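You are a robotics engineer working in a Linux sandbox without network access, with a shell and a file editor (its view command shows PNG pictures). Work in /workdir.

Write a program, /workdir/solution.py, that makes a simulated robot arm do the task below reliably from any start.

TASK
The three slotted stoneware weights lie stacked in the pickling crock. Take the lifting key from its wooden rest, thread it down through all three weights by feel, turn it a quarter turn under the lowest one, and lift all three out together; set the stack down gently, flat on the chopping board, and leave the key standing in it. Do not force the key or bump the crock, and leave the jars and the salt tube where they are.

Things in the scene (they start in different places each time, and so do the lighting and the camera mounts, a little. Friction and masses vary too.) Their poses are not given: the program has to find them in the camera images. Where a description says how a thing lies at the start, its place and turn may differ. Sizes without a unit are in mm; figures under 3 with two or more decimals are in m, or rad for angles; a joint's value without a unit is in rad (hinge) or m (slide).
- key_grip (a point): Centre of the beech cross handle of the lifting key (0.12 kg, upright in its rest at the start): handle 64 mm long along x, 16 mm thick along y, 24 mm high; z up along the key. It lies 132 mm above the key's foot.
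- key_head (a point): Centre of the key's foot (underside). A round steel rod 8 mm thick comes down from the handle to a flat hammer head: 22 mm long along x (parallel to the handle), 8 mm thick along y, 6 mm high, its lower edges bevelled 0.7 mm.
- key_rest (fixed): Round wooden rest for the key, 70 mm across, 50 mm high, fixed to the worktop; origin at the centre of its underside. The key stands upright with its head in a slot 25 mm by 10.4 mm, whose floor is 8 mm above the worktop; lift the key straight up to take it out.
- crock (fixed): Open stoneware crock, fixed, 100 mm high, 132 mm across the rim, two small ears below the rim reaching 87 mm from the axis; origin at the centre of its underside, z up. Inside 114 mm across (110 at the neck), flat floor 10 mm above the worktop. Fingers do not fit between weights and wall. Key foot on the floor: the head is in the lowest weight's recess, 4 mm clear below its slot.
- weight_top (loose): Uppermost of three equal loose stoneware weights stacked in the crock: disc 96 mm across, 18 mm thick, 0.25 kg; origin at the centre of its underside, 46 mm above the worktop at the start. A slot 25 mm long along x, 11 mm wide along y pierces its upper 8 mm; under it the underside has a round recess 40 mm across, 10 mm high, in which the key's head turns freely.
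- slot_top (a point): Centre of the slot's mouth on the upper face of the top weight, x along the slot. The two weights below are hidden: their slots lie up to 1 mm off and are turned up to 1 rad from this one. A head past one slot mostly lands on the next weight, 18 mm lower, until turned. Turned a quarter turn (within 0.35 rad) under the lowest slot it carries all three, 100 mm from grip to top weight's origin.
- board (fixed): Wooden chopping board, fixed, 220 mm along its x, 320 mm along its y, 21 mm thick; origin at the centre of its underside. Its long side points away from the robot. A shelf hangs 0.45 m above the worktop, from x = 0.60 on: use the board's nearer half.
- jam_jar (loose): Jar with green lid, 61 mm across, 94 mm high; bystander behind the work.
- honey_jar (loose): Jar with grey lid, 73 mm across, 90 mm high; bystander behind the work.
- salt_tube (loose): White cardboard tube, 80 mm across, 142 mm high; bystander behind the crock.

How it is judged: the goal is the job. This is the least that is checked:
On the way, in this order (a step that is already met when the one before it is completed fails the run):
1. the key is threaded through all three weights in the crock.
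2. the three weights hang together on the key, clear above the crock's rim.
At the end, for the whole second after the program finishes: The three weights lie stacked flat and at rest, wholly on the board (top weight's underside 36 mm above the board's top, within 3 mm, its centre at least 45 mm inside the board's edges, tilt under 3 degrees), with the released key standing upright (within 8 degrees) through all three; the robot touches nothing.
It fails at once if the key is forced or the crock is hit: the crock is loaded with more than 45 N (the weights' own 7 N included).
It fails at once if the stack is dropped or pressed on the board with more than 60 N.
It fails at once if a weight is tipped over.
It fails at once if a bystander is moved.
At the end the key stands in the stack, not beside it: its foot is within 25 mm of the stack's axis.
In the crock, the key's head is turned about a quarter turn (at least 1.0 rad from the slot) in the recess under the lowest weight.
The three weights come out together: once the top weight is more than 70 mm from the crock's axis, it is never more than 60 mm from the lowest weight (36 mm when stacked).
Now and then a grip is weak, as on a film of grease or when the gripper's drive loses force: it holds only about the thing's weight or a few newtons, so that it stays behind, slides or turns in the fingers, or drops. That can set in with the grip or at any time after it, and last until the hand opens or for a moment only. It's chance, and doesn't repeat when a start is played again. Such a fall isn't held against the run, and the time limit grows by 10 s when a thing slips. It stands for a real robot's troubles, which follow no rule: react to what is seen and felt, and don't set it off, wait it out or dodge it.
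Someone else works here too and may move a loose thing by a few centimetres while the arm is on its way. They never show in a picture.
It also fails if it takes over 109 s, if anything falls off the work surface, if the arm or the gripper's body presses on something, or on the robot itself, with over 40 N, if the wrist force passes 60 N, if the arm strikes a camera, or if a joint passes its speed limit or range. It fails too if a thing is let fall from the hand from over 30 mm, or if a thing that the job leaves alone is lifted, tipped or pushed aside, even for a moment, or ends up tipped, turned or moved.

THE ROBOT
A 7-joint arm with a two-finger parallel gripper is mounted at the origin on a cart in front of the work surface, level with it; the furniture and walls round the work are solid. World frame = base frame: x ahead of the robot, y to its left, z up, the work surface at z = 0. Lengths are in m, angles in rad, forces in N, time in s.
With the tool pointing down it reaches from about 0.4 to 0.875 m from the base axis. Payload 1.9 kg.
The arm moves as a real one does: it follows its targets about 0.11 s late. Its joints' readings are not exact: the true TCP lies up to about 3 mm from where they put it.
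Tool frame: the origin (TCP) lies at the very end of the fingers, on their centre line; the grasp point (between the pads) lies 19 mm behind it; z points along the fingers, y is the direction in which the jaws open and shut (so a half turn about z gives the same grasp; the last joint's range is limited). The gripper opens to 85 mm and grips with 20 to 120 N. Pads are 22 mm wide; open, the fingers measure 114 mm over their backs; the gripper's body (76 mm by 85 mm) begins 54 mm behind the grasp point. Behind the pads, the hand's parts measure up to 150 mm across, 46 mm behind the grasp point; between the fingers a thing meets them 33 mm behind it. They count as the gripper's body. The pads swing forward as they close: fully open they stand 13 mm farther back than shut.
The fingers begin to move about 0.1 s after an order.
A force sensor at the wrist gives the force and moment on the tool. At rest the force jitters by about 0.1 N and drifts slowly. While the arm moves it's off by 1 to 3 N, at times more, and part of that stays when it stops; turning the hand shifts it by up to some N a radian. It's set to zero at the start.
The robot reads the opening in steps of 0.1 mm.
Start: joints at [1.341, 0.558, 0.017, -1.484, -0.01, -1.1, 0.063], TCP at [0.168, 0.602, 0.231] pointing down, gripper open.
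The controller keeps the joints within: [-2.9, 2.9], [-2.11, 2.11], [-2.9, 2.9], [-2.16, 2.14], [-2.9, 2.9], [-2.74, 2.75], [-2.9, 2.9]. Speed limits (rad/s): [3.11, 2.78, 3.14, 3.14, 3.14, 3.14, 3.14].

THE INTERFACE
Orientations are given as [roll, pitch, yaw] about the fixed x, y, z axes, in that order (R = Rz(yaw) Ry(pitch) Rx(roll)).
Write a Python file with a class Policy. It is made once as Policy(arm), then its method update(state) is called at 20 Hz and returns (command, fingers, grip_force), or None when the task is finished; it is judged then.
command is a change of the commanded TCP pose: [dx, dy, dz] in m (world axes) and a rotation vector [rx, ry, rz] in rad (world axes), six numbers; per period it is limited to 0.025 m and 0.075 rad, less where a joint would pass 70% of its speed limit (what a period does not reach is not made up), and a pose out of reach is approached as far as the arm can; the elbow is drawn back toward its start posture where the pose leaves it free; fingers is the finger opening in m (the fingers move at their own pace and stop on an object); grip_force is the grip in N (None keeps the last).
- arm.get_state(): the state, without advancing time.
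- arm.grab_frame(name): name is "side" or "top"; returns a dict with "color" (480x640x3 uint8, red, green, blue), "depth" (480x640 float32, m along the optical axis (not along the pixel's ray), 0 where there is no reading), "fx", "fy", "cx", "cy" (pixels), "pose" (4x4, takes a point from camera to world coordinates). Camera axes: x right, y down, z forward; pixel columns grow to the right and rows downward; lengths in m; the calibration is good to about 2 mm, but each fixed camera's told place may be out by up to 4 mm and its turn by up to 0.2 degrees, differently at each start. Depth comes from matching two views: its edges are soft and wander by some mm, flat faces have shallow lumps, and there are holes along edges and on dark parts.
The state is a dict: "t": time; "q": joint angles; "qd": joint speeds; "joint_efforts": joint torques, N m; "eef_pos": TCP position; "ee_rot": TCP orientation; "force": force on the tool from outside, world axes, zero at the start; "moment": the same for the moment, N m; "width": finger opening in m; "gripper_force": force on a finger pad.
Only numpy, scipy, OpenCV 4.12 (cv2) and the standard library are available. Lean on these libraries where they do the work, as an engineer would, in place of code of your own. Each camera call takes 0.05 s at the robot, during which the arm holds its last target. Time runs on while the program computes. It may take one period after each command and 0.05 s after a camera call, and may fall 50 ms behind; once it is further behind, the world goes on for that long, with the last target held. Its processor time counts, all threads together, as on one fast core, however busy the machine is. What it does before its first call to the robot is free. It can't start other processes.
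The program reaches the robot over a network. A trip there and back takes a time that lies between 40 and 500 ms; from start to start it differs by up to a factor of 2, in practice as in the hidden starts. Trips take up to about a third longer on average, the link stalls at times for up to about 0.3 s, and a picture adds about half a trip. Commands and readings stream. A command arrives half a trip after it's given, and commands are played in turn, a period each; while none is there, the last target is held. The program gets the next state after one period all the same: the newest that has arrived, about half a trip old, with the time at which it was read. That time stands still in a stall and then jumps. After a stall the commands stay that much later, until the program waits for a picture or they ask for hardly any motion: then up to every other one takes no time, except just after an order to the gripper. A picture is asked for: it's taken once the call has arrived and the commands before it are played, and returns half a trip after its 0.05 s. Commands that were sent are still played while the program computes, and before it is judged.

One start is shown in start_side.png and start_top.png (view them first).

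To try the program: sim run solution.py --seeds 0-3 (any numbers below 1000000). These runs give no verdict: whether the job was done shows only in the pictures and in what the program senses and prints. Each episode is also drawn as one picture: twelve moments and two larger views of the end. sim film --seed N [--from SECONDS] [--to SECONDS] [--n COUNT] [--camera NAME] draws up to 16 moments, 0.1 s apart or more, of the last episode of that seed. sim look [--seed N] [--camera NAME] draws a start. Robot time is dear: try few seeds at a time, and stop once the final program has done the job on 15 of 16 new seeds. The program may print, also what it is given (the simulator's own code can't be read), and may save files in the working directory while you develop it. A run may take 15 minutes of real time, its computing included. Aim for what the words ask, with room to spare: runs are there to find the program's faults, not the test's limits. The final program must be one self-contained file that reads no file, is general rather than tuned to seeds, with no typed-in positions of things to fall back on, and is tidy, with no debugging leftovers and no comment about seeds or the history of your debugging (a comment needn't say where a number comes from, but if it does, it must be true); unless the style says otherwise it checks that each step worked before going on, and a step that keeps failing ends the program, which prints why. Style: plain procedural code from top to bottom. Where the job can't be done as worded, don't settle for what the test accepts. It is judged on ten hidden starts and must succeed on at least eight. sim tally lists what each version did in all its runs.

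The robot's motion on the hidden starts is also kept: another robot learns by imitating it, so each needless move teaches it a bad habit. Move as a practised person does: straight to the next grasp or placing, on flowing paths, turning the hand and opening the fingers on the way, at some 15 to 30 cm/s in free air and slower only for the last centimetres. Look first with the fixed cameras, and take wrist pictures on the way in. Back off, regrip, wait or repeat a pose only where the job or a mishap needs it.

View /workdir/start_side.png

View /workdir/start_top.png

```bash
cd /workdir; ls -la; sim --help; sim run --help; sim film --help; sim look --help; nproc; python3 -c "import matplotlib; print(matplotlib.__version__)"
```

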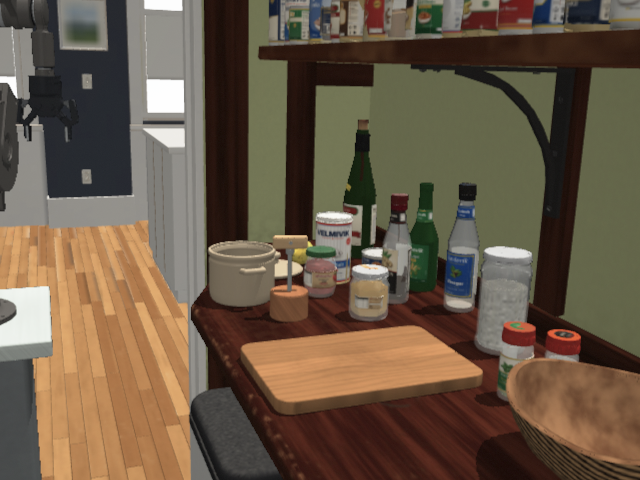

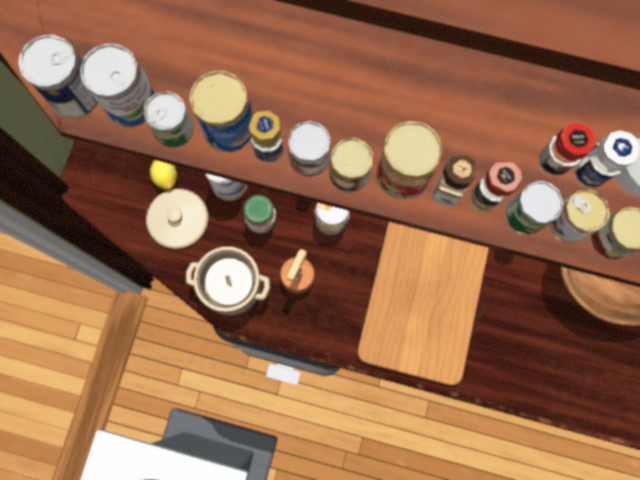

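```text
total 844
drwxr-xr-x  3 agent agent   4096 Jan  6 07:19 .
drwxr-xr-x 23 root  root    4096 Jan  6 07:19 ..
drwxr-xr-x  2 agent agent   4096 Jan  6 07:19 pics
-rw-r--r--  1 agent agent 366648 Jan  1  1970 start_side.png
-rw-r--r--  1 agent agent 481640 Jan  1  1970 start_top.png
usage: sim [-h] {run,look,film,tally} ...

positional arguments:
  {run,look,film,tally}

options:
  -h, --help            show this help message and exit
usage: sim run [-h] [--seeds SEEDS] [--film] program

positional arguments:
  program

options:
  -h, --help     show this help message and exit
  --seeds SEEDS
  --film
usage: sim film [-h] [--seed SEED] [--from START] [--to STOP] [--n N]
                [--camera CAMERA]

options:
  -h, --help       show this help message and exit
  --seed SEED
  --from START
  --to STOP
  --n N
  --camera CAMERA
usage: sim look [-h] [--seed SEED] [--camera CAMERA]

options:
  -h, --help       show this help message and exit
  --seed SEED
  --camera CAMERA
4
Traceback (most recent call last):
  File "<string>", line 1, in <module>
    import matplotlib; print(matplotlib.__version__)
    ^^^^^^^^^^^^^^^^^
ModuleNotFoundError: No module named 'matplotlib'
```

```bash
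cd /workdir; mkdir -p data; cat > probe.py <<'E'
import numpy as np, pickle, time, os
class Policy:
    def __init__(s, arm):
        s.arm=arm; s.n=0
        st=arm.get_state(); print(st)
        fr={}
        for k in ['top','side','top','side']:
            fr.setdefault(k,[]).append(arm.grab_frame(k)); print(arm.get_state()['t'])
        i=len(os.listdir('/workdir/data'))
        pickle.dump(fr,open('/workdir/data/f%d_%d.pkl'%(i,time.time()*1000%100000),'wb'))
        for k in fr: print({a:b for a,b in fr[k][0].items() if a not in('color','depth')})
    def update(s,st):
        s.n+=1
        if s.n>3: return None
        print(st['t'])
        return [0]*6,0.085,None
E
sim run probe.py --seeds 0-5; ls data pics
```

```text
seed 0: ran (2.92 s)
  peaks (forces smoothed over 0.04 s; joint_speed as a share of its limit): {'wrist_N': 0.03, 'joint_speed': 0.0}
  printed:
    {'t': 0.0, 'q': array([ 1.34119421,  0.55887547,  0.01740414, -1.48482369, -0.01020864,
           -1.09961377,  0.06261096]), 'qd': array([-1.35957977e-03, -4.74414058e-04, -1.21282649e-03,  8.73831387e-05,
            5.74659452e-04,  2.66307632e-03, -1.25443197e-04]), 'joint_efforts': array([-6.38051090e-02, -5.04894630e+01, -2.42142274e+00,  1.97554293e+01,
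           -7.17572269e-01, -9.22817762e-03,  5.31766439e-02]), 'eef_pos': array([0.16823379, 0.60158657, 0.23040644]), 'ee_rot': array([-3.14155562e+00,  1.63593372e-03,  1.29800449e+00]), 'force': array([0., 0., 0.]), 'moment': array([-0.00437232, -0.00282818, -0.00657666]), 'gripper_force': 0.0, 'width': 0.08542799999999999}
    0.25
    0.5833
    0.9167
    1.2667
    {'fx': 664.3663228840329, 'fy': 664.3663228840329, 'cx': 311.15126277980636, 'cy': 236.83176484840868, 'pose': array([[ 2.66216467e-01, -9.42982245e-01,  1.99783081e-01,
             3.55476929e-01],
           [-9.63912636e-01, -2.60673291e-01,  5.40542814e-02,
            -2.34895934e-01],
           [ 1.10588564e-03, -2.06963576e-01, -9.78348024e-01,
             1.39202812e+00],
           [ 0.00000000e+00,  0.00000000e+00,  0.00000000e+00,
             1.00000000e+00]])}
    {'fx': 736.9287539859001, 'fy': 736.9287539859001, 'cx': 326.25466806313017, 'cy': 249.9884539321707, 'pose': array([[ 0.93436992, -0.11040421,  0.33876801,  0.15843646],
           [-0.35568699, -0.23307142,  0.90507706, -1.37694576],
           [-0.02096717, -0.96617215, -0.25704426,  0.44663286],
           [ 0.        ,  0.        ,  0.        ,  1.        ]])}
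    1.2667
    1.3167
    1.3583
seed 1: ran (2.71 s)
  peaks (forces smoothed over 0.04 s; joint_speed as a share of its limit): {'wrist_N': 0.03, 'joint_speed': 0.0}
  printed:
    {'t': 0.0, 'q': array([ 1.34120123,  0.5588819 ,  0.01739436, -1.48483068, -0.01020666,
           -1.09959521,  0.06259709]), 'qd': array([-1.16194187e-03,  2.75154574e-05,  1.36574383e-03,  1.25659929e-03,
            7.44313162e-04,  1.63718129e-03,  2.61765483e-04]), 'joint_efforts': array([-5.60482322e-02, -5.04317445e+01, -2.39367534e+00,  1.98241368e+01,
           -6.66157335e-01,  1.29397818e-02,  5.22729269e-02]), 'eef_pos': array([0.16823456, 0.6015876 , 0.23040046]), 'ee_rot': array([-3.14155855e+00,  1.63069235e-03,  1.29801624e+00]), 'force': array([0., 0., 0.]), 'moment': array([ 0.00648992, -0.01484863,  0.00439312]), 'gripper_force': 0.0, 'width': 0.08542799999999999}
    0.2167
    0.5
    0.8
    1.0917
    {'fx': 664.3663228840329, 'fy': 664.3663228840329, 'cx': 311.15126277980636, 'cy': 236.83176484840868, 'pose': array([[-0.01914724, -0.98429281,  0.17550225,  0.35772671],
           [-0.99845423,  0.02798497,  0.04802082, -0.2463415 ],
           [-0.05217797, -0.1743115 , -0.98330715,  1.38913235],
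           [ 0.        ,  0.        ,  0.        ,  1.        ]])}
    {'fx': 736.9287539859001, 'fy': 736.9287539859001, 'cx': 326.25466806313017, 'cy': 249.9884539321707, 'pose': array([[ 0.93895706, -0.10819263,  0.32657922,  0.17596297],
           [-0.34389521, -0.26817085,  0.89990026, -1.37174626],
           [-0.00978355, -0.95727674, -0.28900785,  0.46959507],
           [ 0.        ,  0.        ,  0.        ,  1.        ]])}
    1.0917
    1.15
    1.2
seed 2: ran (2.93 s)
  peaks (forces smoothed over 0.04 s; joint_speed as a share of its limit): {'wrist_N': 0.03, 'joint_speed': 0.0}
  printed:
    {'t': 0.0, 'q': array([ 1.34121068,  0.55888214,  0.01739887, -1.48482434, -0.01021429,
           -1.09958958,  0.06260176]), 'qd': array([ 0.00083447,  0.00056676,  0.00071645, -0.00089793,  0.00057747,
            0.00094756, -0.00015602]), 'joint_efforts': array([-6.48463734e-02, -5.04847236e+01, -2.47994025e+00,  1.97547997e+01,
           -7.01759662e-01, -5.31090312e-03, -9.25507225e-03]), 'eef_pos': array([0.16822974, 0.60159479, 0.23040263]), 'ee_rot': array([-3.14156224e+00,  1.61867059e-03,  1.29802825e+00]), 'force': array([0., 0., 0.]), 'moment': array([ 0.00163446,  0.0085271 , -0.00464418]), 'gripper_force': 0.0, 'width': 0.08542799999999999}
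    0.2333
    0.6
    0.9333
    1.275
    {'fx': 664.3663228840329, 'fy': 664.3663228840329, 'cx': 311.15126277980636, 'cy': 236.83176484840868, 'pose': array([[ 0.25039591, -0.9485466 ,  0.19380721,  0.34224535],
           [-0.96811913, -0.24390011,  0.05707967, -0.2529096 ],
           [-0.00687313, -0.20192098, -0.9793777 ,  1.41576683],
           [ 0.        ,  0.        ,  0.        ,  1.        ]])}
    {'fx': 736.9287539859001, 'fy': 736.9287539859001, 'cx': 326.25466806313017, 'cy': 249.9884539321707, 'pose': array([[ 0.93919552, -0.10461125,  0.32706004,  0.18048873],
           [-0.34289533, -0.23498249,  0.90950867, -1.37803101],
           [-0.01829146, -0.96635383, -0.25656521,  0.46432841],
           [ 0.        ,  0.        ,  0.        ,  1.        ]])}
    1.275
    1.325
    1.375
seed 3: ran (2.75 s)
  peaks (forces smoothed over 0.04 s; joint_speed as a share of its limit): {'wrist_N': 0.03, 'joint_speed': 0.0}
  printed:
    {'t': 0.0, 'q': array([ 1.34120387,  0.55888088,  0.01739186, -1.48482514, -0.01019721,
           -1.09959891,  0.06260398]), 'qd': array([ 1.28986273e-04,  8.33505899e-04, -3.60222519e-04, -5.83250789e-04,
           -7.73243380e-05, -2.11063497e-04, -3.32267946e-04]), 'joint_efforts': array([-6.24702033e-03, -5.04600758e+01, -2.44980604e+00,  1.97020881e+01,
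           -7.03260238e-01,  2.81903803e-02,  6.43190310e-02]), 'eef_pos': array([0.16823197, 0.60158944, 0.23040275]), 'ee_rot': array([-3.14155135e+00,  1.62830690e-03,  1.29800553e+00]), 'force': array([0., 0., 0.]), 'moment': array([-0.00431932, -0.00600464, -0.00918214]), 'gripper_force': 0.0, 'width': 0.08542799999999999}
    0.2167
    0.5167
    0.8167
    1.125
    {'fx': 664.3663228840329, 'fy': 664.3663228840329, 'cx': 311.15126277980636, 'cy': 236.83176484840868, 'pose': array([[-0.01245133, -0.98317617,  0.18223499,  0.35772838],
           [-0.99795236,  0.0236535 ,  0.05942724, -0.25346023],
           [-0.06273794, -0.18112189, -0.98145749,  1.41110565],
           [ 0.        ,  0.        ,  0.        ,  1.        ]])}
    {'fx': 736.9287539859001, 'fy': 736.9287539859001, 'cx': 326.25466806313017, 'cy': 249.9884539321707, 'pose': array([[ 0.93840919, -0.06893148,  0.33858033,  0.1580951 ],
           [-0.34437588, -0.26647039,  0.90022152, -1.38138078],
           [ 0.02816803, -0.96137505, -0.27379661,  0.46067563],
           [ 0.        ,  0.        ,  0.        ,  1.        ]])}
    1.125
    1.175
    1.2167
seed 4: ran (2.91 s)
  peaks (forces smoothed over 0.04 s; joint_speed as a share of its limit): {'wrist_N': 0.03, 'joint_speed': 0.0}
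  printed:
    {'t': 0.0, 'q': array([ 1.34120288,  0.55888219,  0.01739689, -1.48481951, -0.01020519,
           -1.09959939,  0.06258875]), 'qd': array([-0.00039881, -0.00051485, -0.00071398,  0.00040613,  0.00044103,
            0.00034055, -0.00033577]), 'joint_efforts': array([-4.41330765e-02, -5.05314355e+01, -2.47089826e+00,  1.97653846e+01,
           -7.29517114e-01,  7.06743675e-02, -2.32373790e-02]), 'eef_pos': array([0.16823275, 0.60159263, 0.23040398]), 'ee_rot': array([-3.14155552e+00,  1.62415312e-03,  1.29802761e+00]), 'force': array([0., 0., 0.]), 'moment': array([ 0.01705506, -0.01224965,  0.01831518]), 'gripper_force': 0.0, 'width': 0.08542799999999999}
    0.2417
    0.5833
    0.925
    1.2667
    {'fx': 664.3663228840329, 'fy': 664.3663228840329, 'cx': 311.15126277980636, 'cy': 236.83176484840868, 'pose': array([[ 0.19508894, -0.95985437,  0.20154378,  0.35950664],
           [-0.98076516, -0.18959632,  0.04639976, -0.2478444 ],
           [-0.00632505, -0.2067192 , -0.97837987,  1.38660422],
           [ 0.        ,  0.        ,  0.        ,  1.        ]])}
    {'fx': 736.9287539859001, 'fy': 736.9287539859001, 'cx': 326.25466806313017, 'cy': 249.9884539321707, 'pose': array([[ 0.93536664, -0.07453631,  0.34573629,  0.16507251],
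           [-0.35297969, -0.25820128,  0.8992983 , -1.36978726],
           [ 0.02223918, -0.96321152, -0.26782267,  0.47010134],
           [ 0.        ,  0.        ,  0.        ,  1.        ]])}
    1.2667
    1.3167
    1.3667
seed 5: ran (2.4 s)
  peaks (forces smoothed over 0.04 s; joint_speed as a share of its limit): {'wrist_N': 0.02, 'joint_speed': 0.0}
  printed:
    {'t': 0.0, 'q': array([ 1.3412044 ,  0.55887475,  0.01739506, -1.48483584, -0.01020386,
           -1.09960821,  0.06258662]), 'qd': array([-6.70950974e-04, -1.11271827e-03,  3.17487463e-04,  6.63142372e-05,
            5.18417239e-04, -1.09331938e-03, -1.11937716e-03]), 'joint_efforts': array([-2.00588221e-02, -5.05454543e+01, -2.41799831e+00,  1.96755206e+01,
           -7.39932559e-01, -1.96452065e-02,  7.67307034e-02]), 'eef_pos': array([0.16823015, 0.60158226, 0.23040293]), 'ee_rot': array([-3.14155647e+00,  1.64185355e-03,  1.29802925e+00]), 'force': array([0., 0., 0.]), 'moment': array([-0.00144135,  0.00385803,  0.00618447]), 'gripper_force': 0.0, 'width': 0.08542799999999999}
    0.1583
    0.3917
    0.6
    0.825
    {'fx': 664.3663228840329, 'fy': 664.3663228840329, 'cx': 311.15126277980636, 'cy': 236.83176484840868, 'pose': array([[ 0.2241672 , -0.95246903,  0.20628091,  0.33329744],
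           [-0.97454318, -0.21825468,  0.05128828, -0.2472975 ],
           [-0.00382872, -0.21252681, -0.97714774,  1.4160248 ],
           [ 0.        ,  0.        ,  0.        ,  1.        ]])}
    {'fx': 736.9287539859001, 'fy': 736.9287539859001, 'cx': 326.25466806313017, 'cy': 249.9884539321707, 'pose': array([[ 0.94555987, -0.10351055,  0.30854837,  0.18801911],
           [-0.32482773, -0.24165149,  0.91438039, -1.3817442 ],
           [-0.02008685, -0.96482647, -0.26211905,  0.45436553],
           [ 0.        ,  0.        ,  0.        ,  1.        ]])}
    0.825
    0.875
    0.925
seed 0 drawn, picture: /workdir/pics/film_6_0.png
seed 1 drawn, picture: /workdir/pics/film_6_1.png
seed 2 drawn, picture: /workdir/pics/film_6_2.png
seed 3 drawn, picture: /workdir/pics/film_6_3.png
seed 4 drawn, picture: /workdir/pics/film_6_4.png
seed 5 drawn, picture: /workdir/pics/film_6_5.png
6 run
data:
f0_13604.pkl
f1_14003.pkl
f2_14083.pkl
f3_14359.pkl
f4_21421.pkl
f5_21805.pkl

pics:
film_6_0.png
film_6_1.png
film_6_2.png
film_6_3.png
film_6_4.png
film_6_5.png
```

```bash
cd /workdir; cat > v.py <<'E'
import numpy as np, pickle, glob, cv2
def cloud(f):
    d=f['depth']; v,u=np.indices(d.shape)
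    P=np.stack([(u-f['cx'])/f['fx']*d,(v-f['cy'])/f['fy']*d,d],-1)
    return P@f['pose'][:3,:3].T+f['pose'][:3,3]
def proj(f,P):
    c=(np.asarray(P)-f['pose'][:3,3])@f['pose'][:3,:3]
    return np.stack([c[...,0]/c[...,2]*f['fx']+f['cx'],c[...,1]/c[...,2]*f['fy']+f['cy']],-1)
F=[pickle.load(open(p,'rb')) for p in sorted(glob.glob('data/f*.pkl'))]
if __name__=='__main__':
    cv2.imwrite('a.png',np.vstack([np.hstack([F[i+j]['top'][0]['color'][...,::-1] for j in range(3)]) for i in (0,3)]))
    cv2.imwrite('b.png',np.vstack([np.hstack([F[i+j]['side'][0]['color'][...,::-1] for j in range(3)]) for i in (0,3)]))
    rows=[]
    for k in ('top','side'):
        f=F[0][k][0]; z=cloud(f)[...,2]
        im=cv2.applyColorMap(np.clip((z+.02)/.2*255,0,255).astype('u1'),cv2.COLORMAP_TURBO); im[f['depth']==0]=0
        rows.append(np.hstack([cv2.resize(x[160:400,120:520],None,fx=2.4,fy=2.4,interpolation=0) for x in (f['color'][...,::-1],im)]))
    cv2.imwrite('c.png',np.vstack(rows))
E
python3 v.py
```

View /workdir/a.png

View /workdir/b.png

View /workdir/c.png

View /workdir/pics/film_6_0.png

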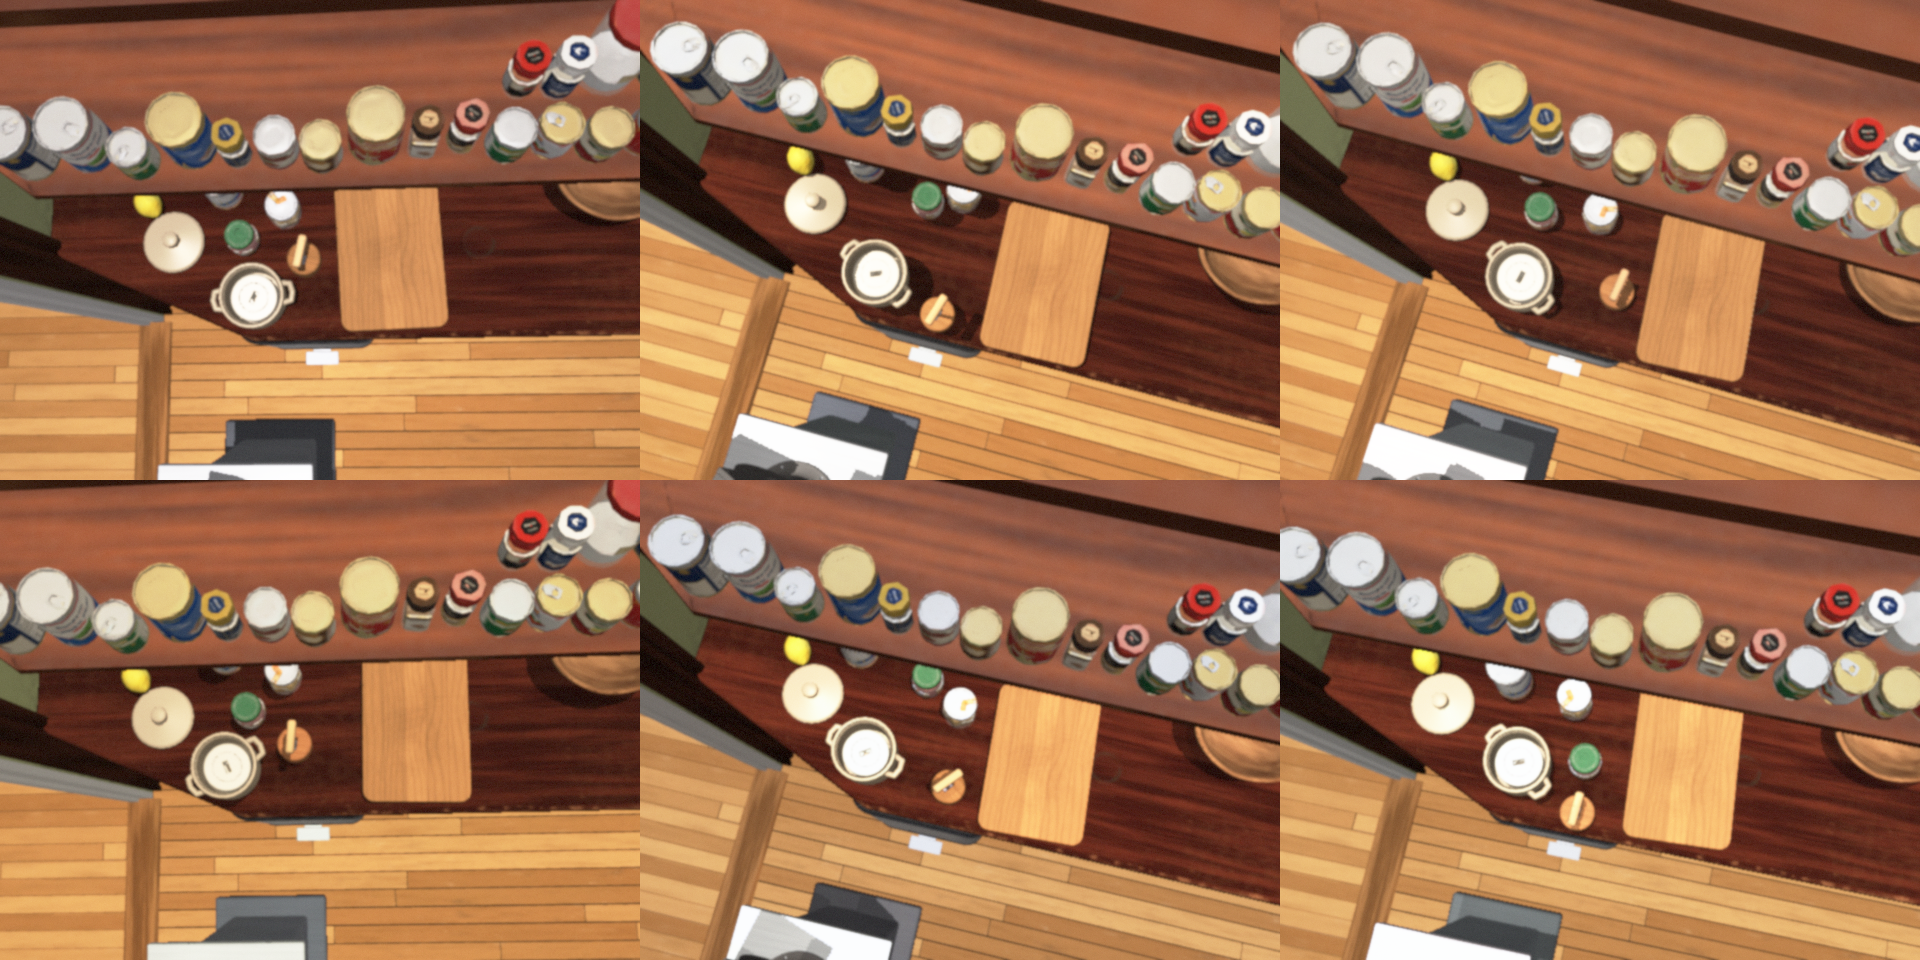

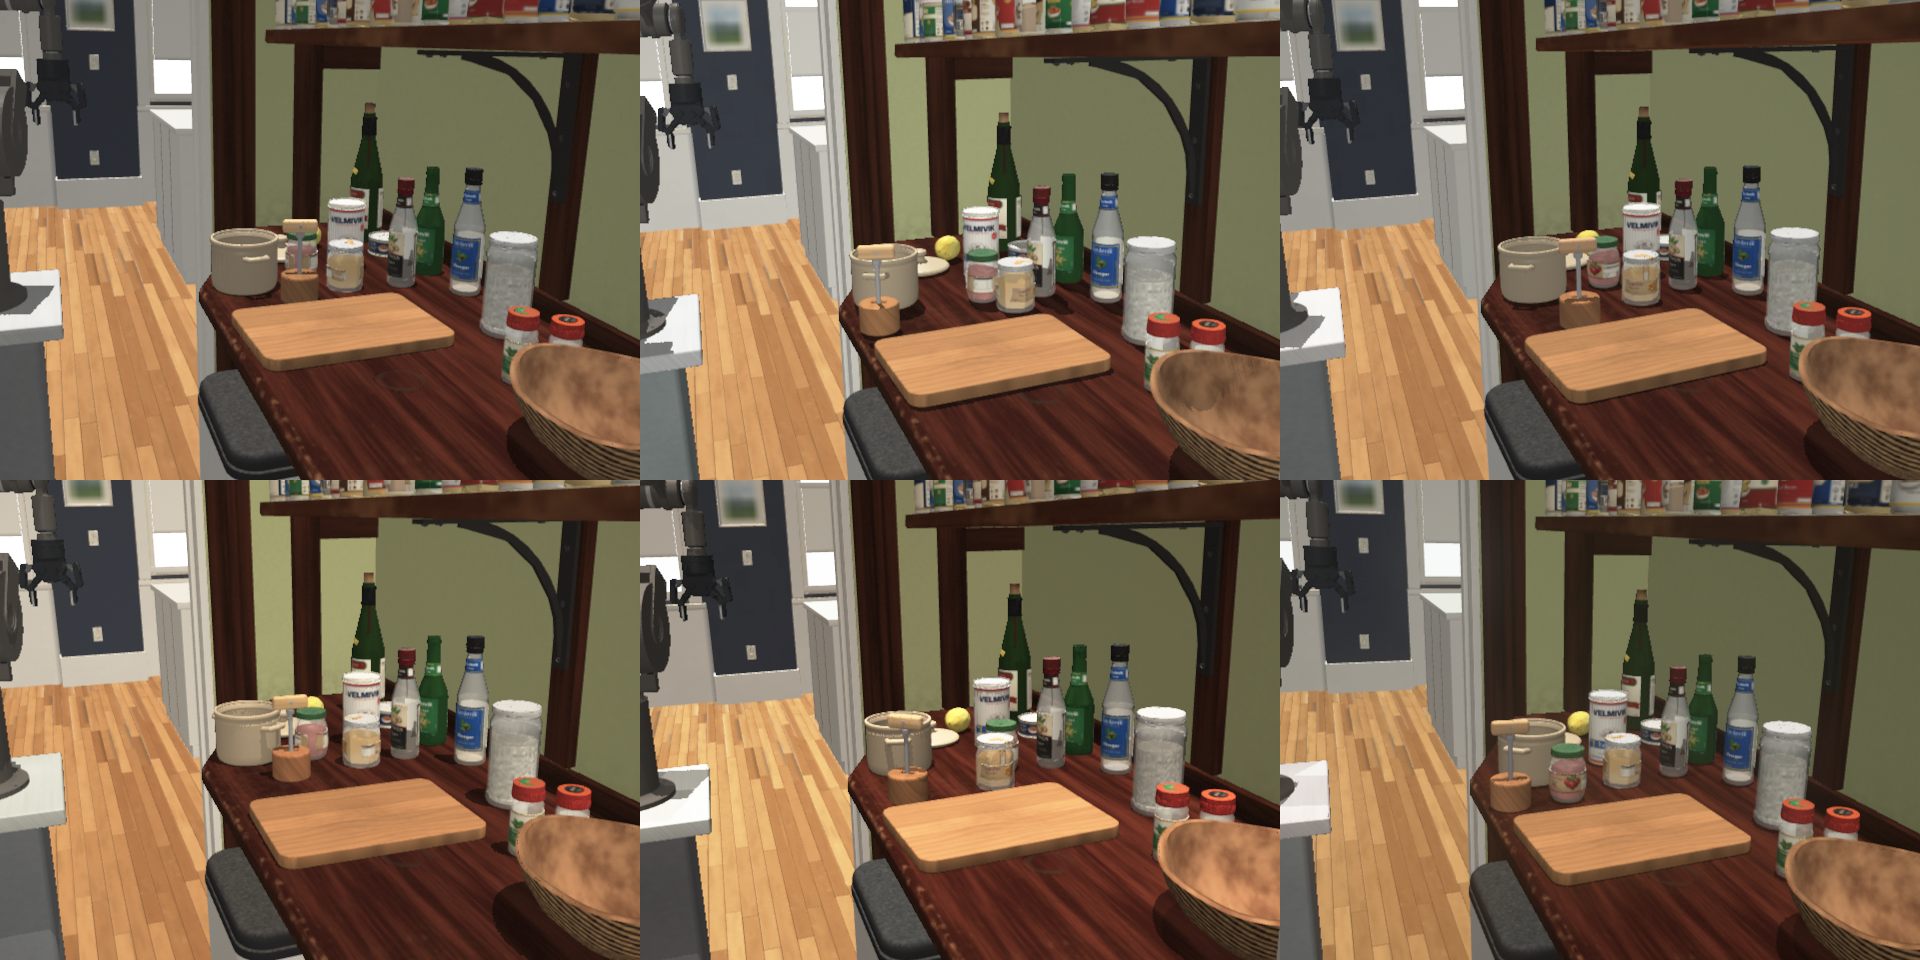

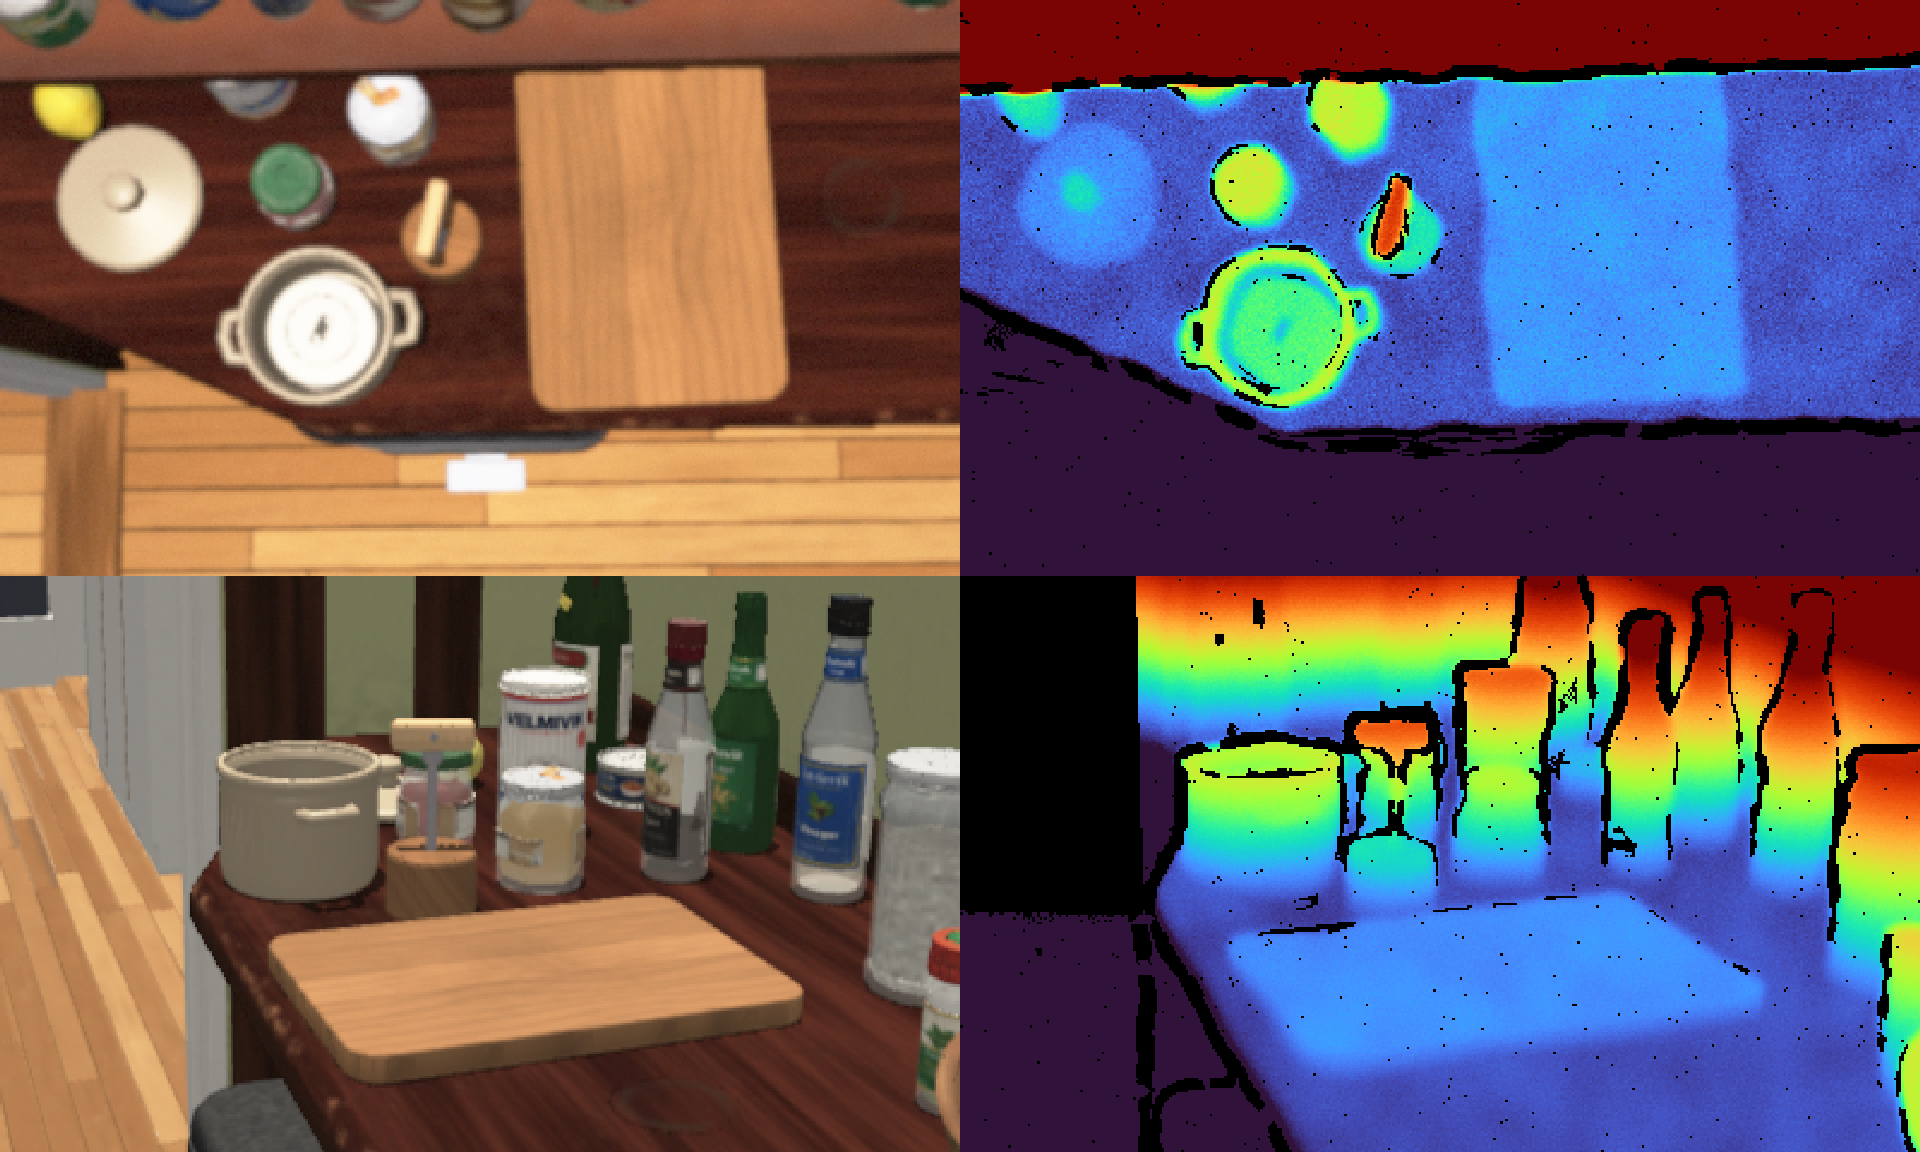

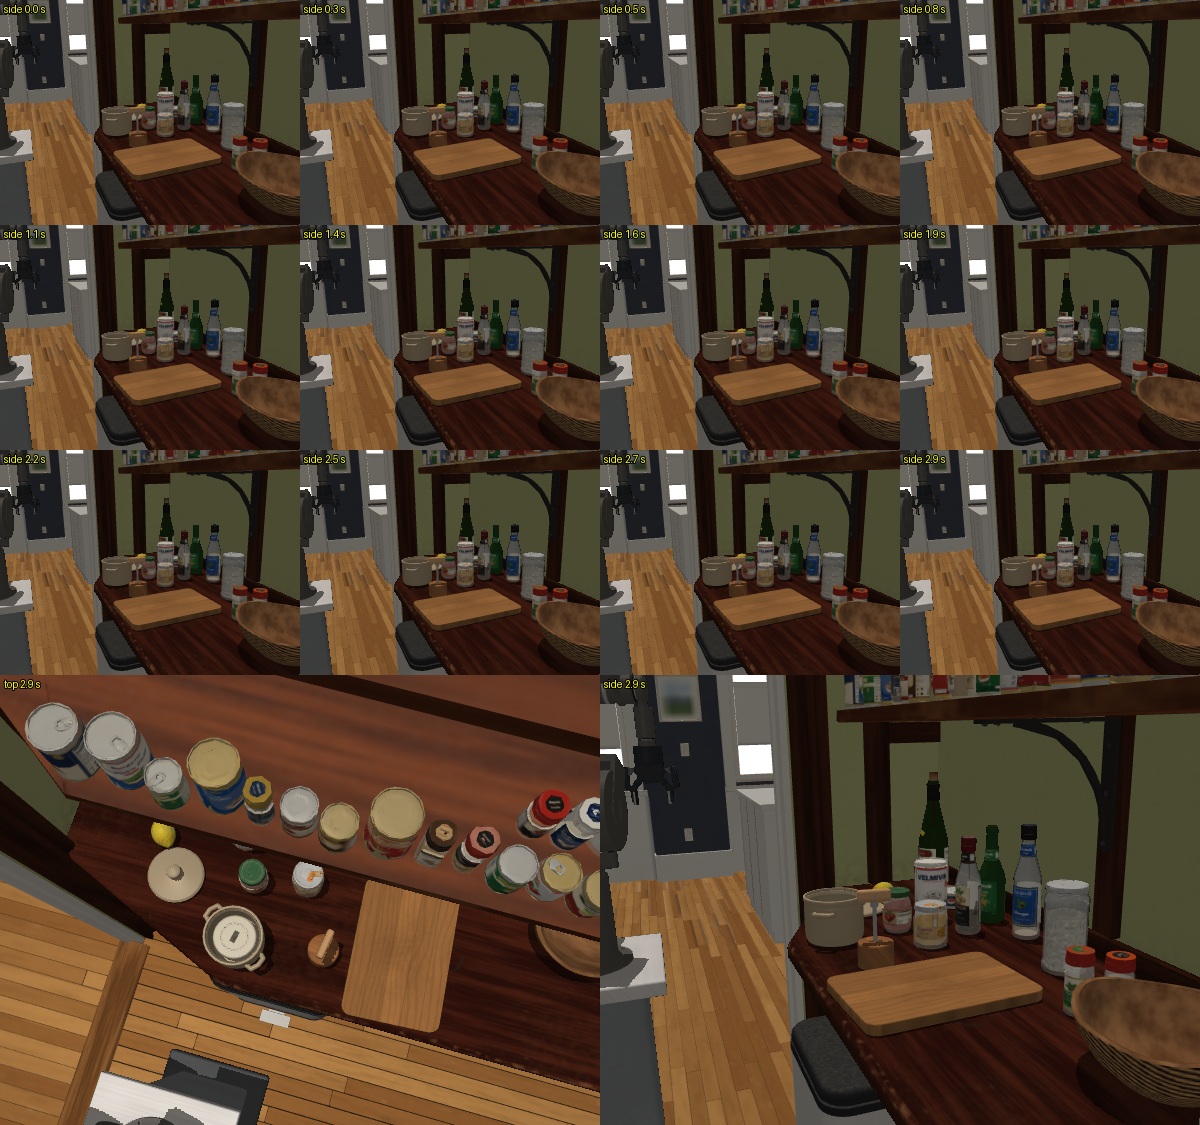

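```bash
cd /workdir; cat > v2.py <<'E'
from v import *
from scipy import ndimage as ni
def ortho(f,img,c,z,half=.075,res=.0005):
    g=np.arange(-half,half,res); X,Y=np.meshgrid(c[0]+g,c[1]-g)
    uv=proj(f,np.stack([X,Y,X*0+z],-1)).astype('f4')
    return cv2.remap(img,uv[...,0],uv[...,1],cv2.INTER_CUBIC)
rows=[]
for fr in F:
    f=fr['top'][0]; P=cloud(f); z=P[...,2]
    ok=(f['depth']>0)&(P[...,0]<.58)&(P[...,0]>.3)&(abs(P[...,1])<.4)
    m=ok&(z>.135)&(z<.17); l,n=ni.label(m); i=np.argmax(np.bincount(l[m])); h=P[l==i]; 
    m=ok&(z>.055)&(z<.073); m=ni.binary_opening(ni.binary_closing(m),iterations=3); l,n=ni.label(m); i=np.argmax(np.bincount(l[m])); w=P[(l==i)&ok]
    t=P[ok&(abs(z)<.01)]; print(h.mean(0),np.median(h[:,2]),w.mean(0),np.median(w[:,2]),np.median(t[:,2]))
    zi=lambda z,a,b:cv2.applyColorMap(np.clip((z-a)/(b-a)*255,0,255).astype('u1'),cv2.COLORMAP_TURBO)
    c=f['color'][...,::-1].copy()
    f2=fr['top'][1]
    rows.append(np.vstack([ortho(f,c,w.mean(0),.064),ortho(f,zi(z,.04,.08),w.mean(0),.064),ortho(f,zi(cloud(f2)[...,2],.04,.08),w.mean(0),.064),ortho(f,c,h.mean(0),.152)]))
cv2.imwrite('a.png',np.hstack(rows))
E
python3 v2.py
```

View /workdir/a.png

```text
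[0.55219668 0.39011242 0.15250713] 0.15273500457702682 [ 0.48344293 -0.05599341  0.06094978] 0.060938559655628666 -0.0014773200503426231
[0.55266896 0.3898254  0.15343239] 0.1543844780581627 [ 0.49688258 -0.04318377  0.0650534 ] 0.06571932202032982 0.0034010427849947567
[0.55381878 0.3898157  0.15319981] 0.15340580606102994 [ 0.50825375 -0.04823134  0.06348439] 0.06380809213380201 0.0018885934693103623
[ 0.54170894 -0.14698192  0.14468519] 0.14538775361914402 [ 0.49728318 -0.01183035  0.06009845] 0.05981115202714582 -0.0025937375533056084
[0.55413089 0.39205855 0.14930788] 0.14724771093466682 [ 0.50432028 -0.02244387  0.06294882] 0.06302619284783806 0.001539857735527228
[0.56002548 0.39563527 0.15364531] 0.1543932081537187 [ 0.52585931 -0.04447813  0.05716579] 0.056996090461782334 -0.005586338889412845
```

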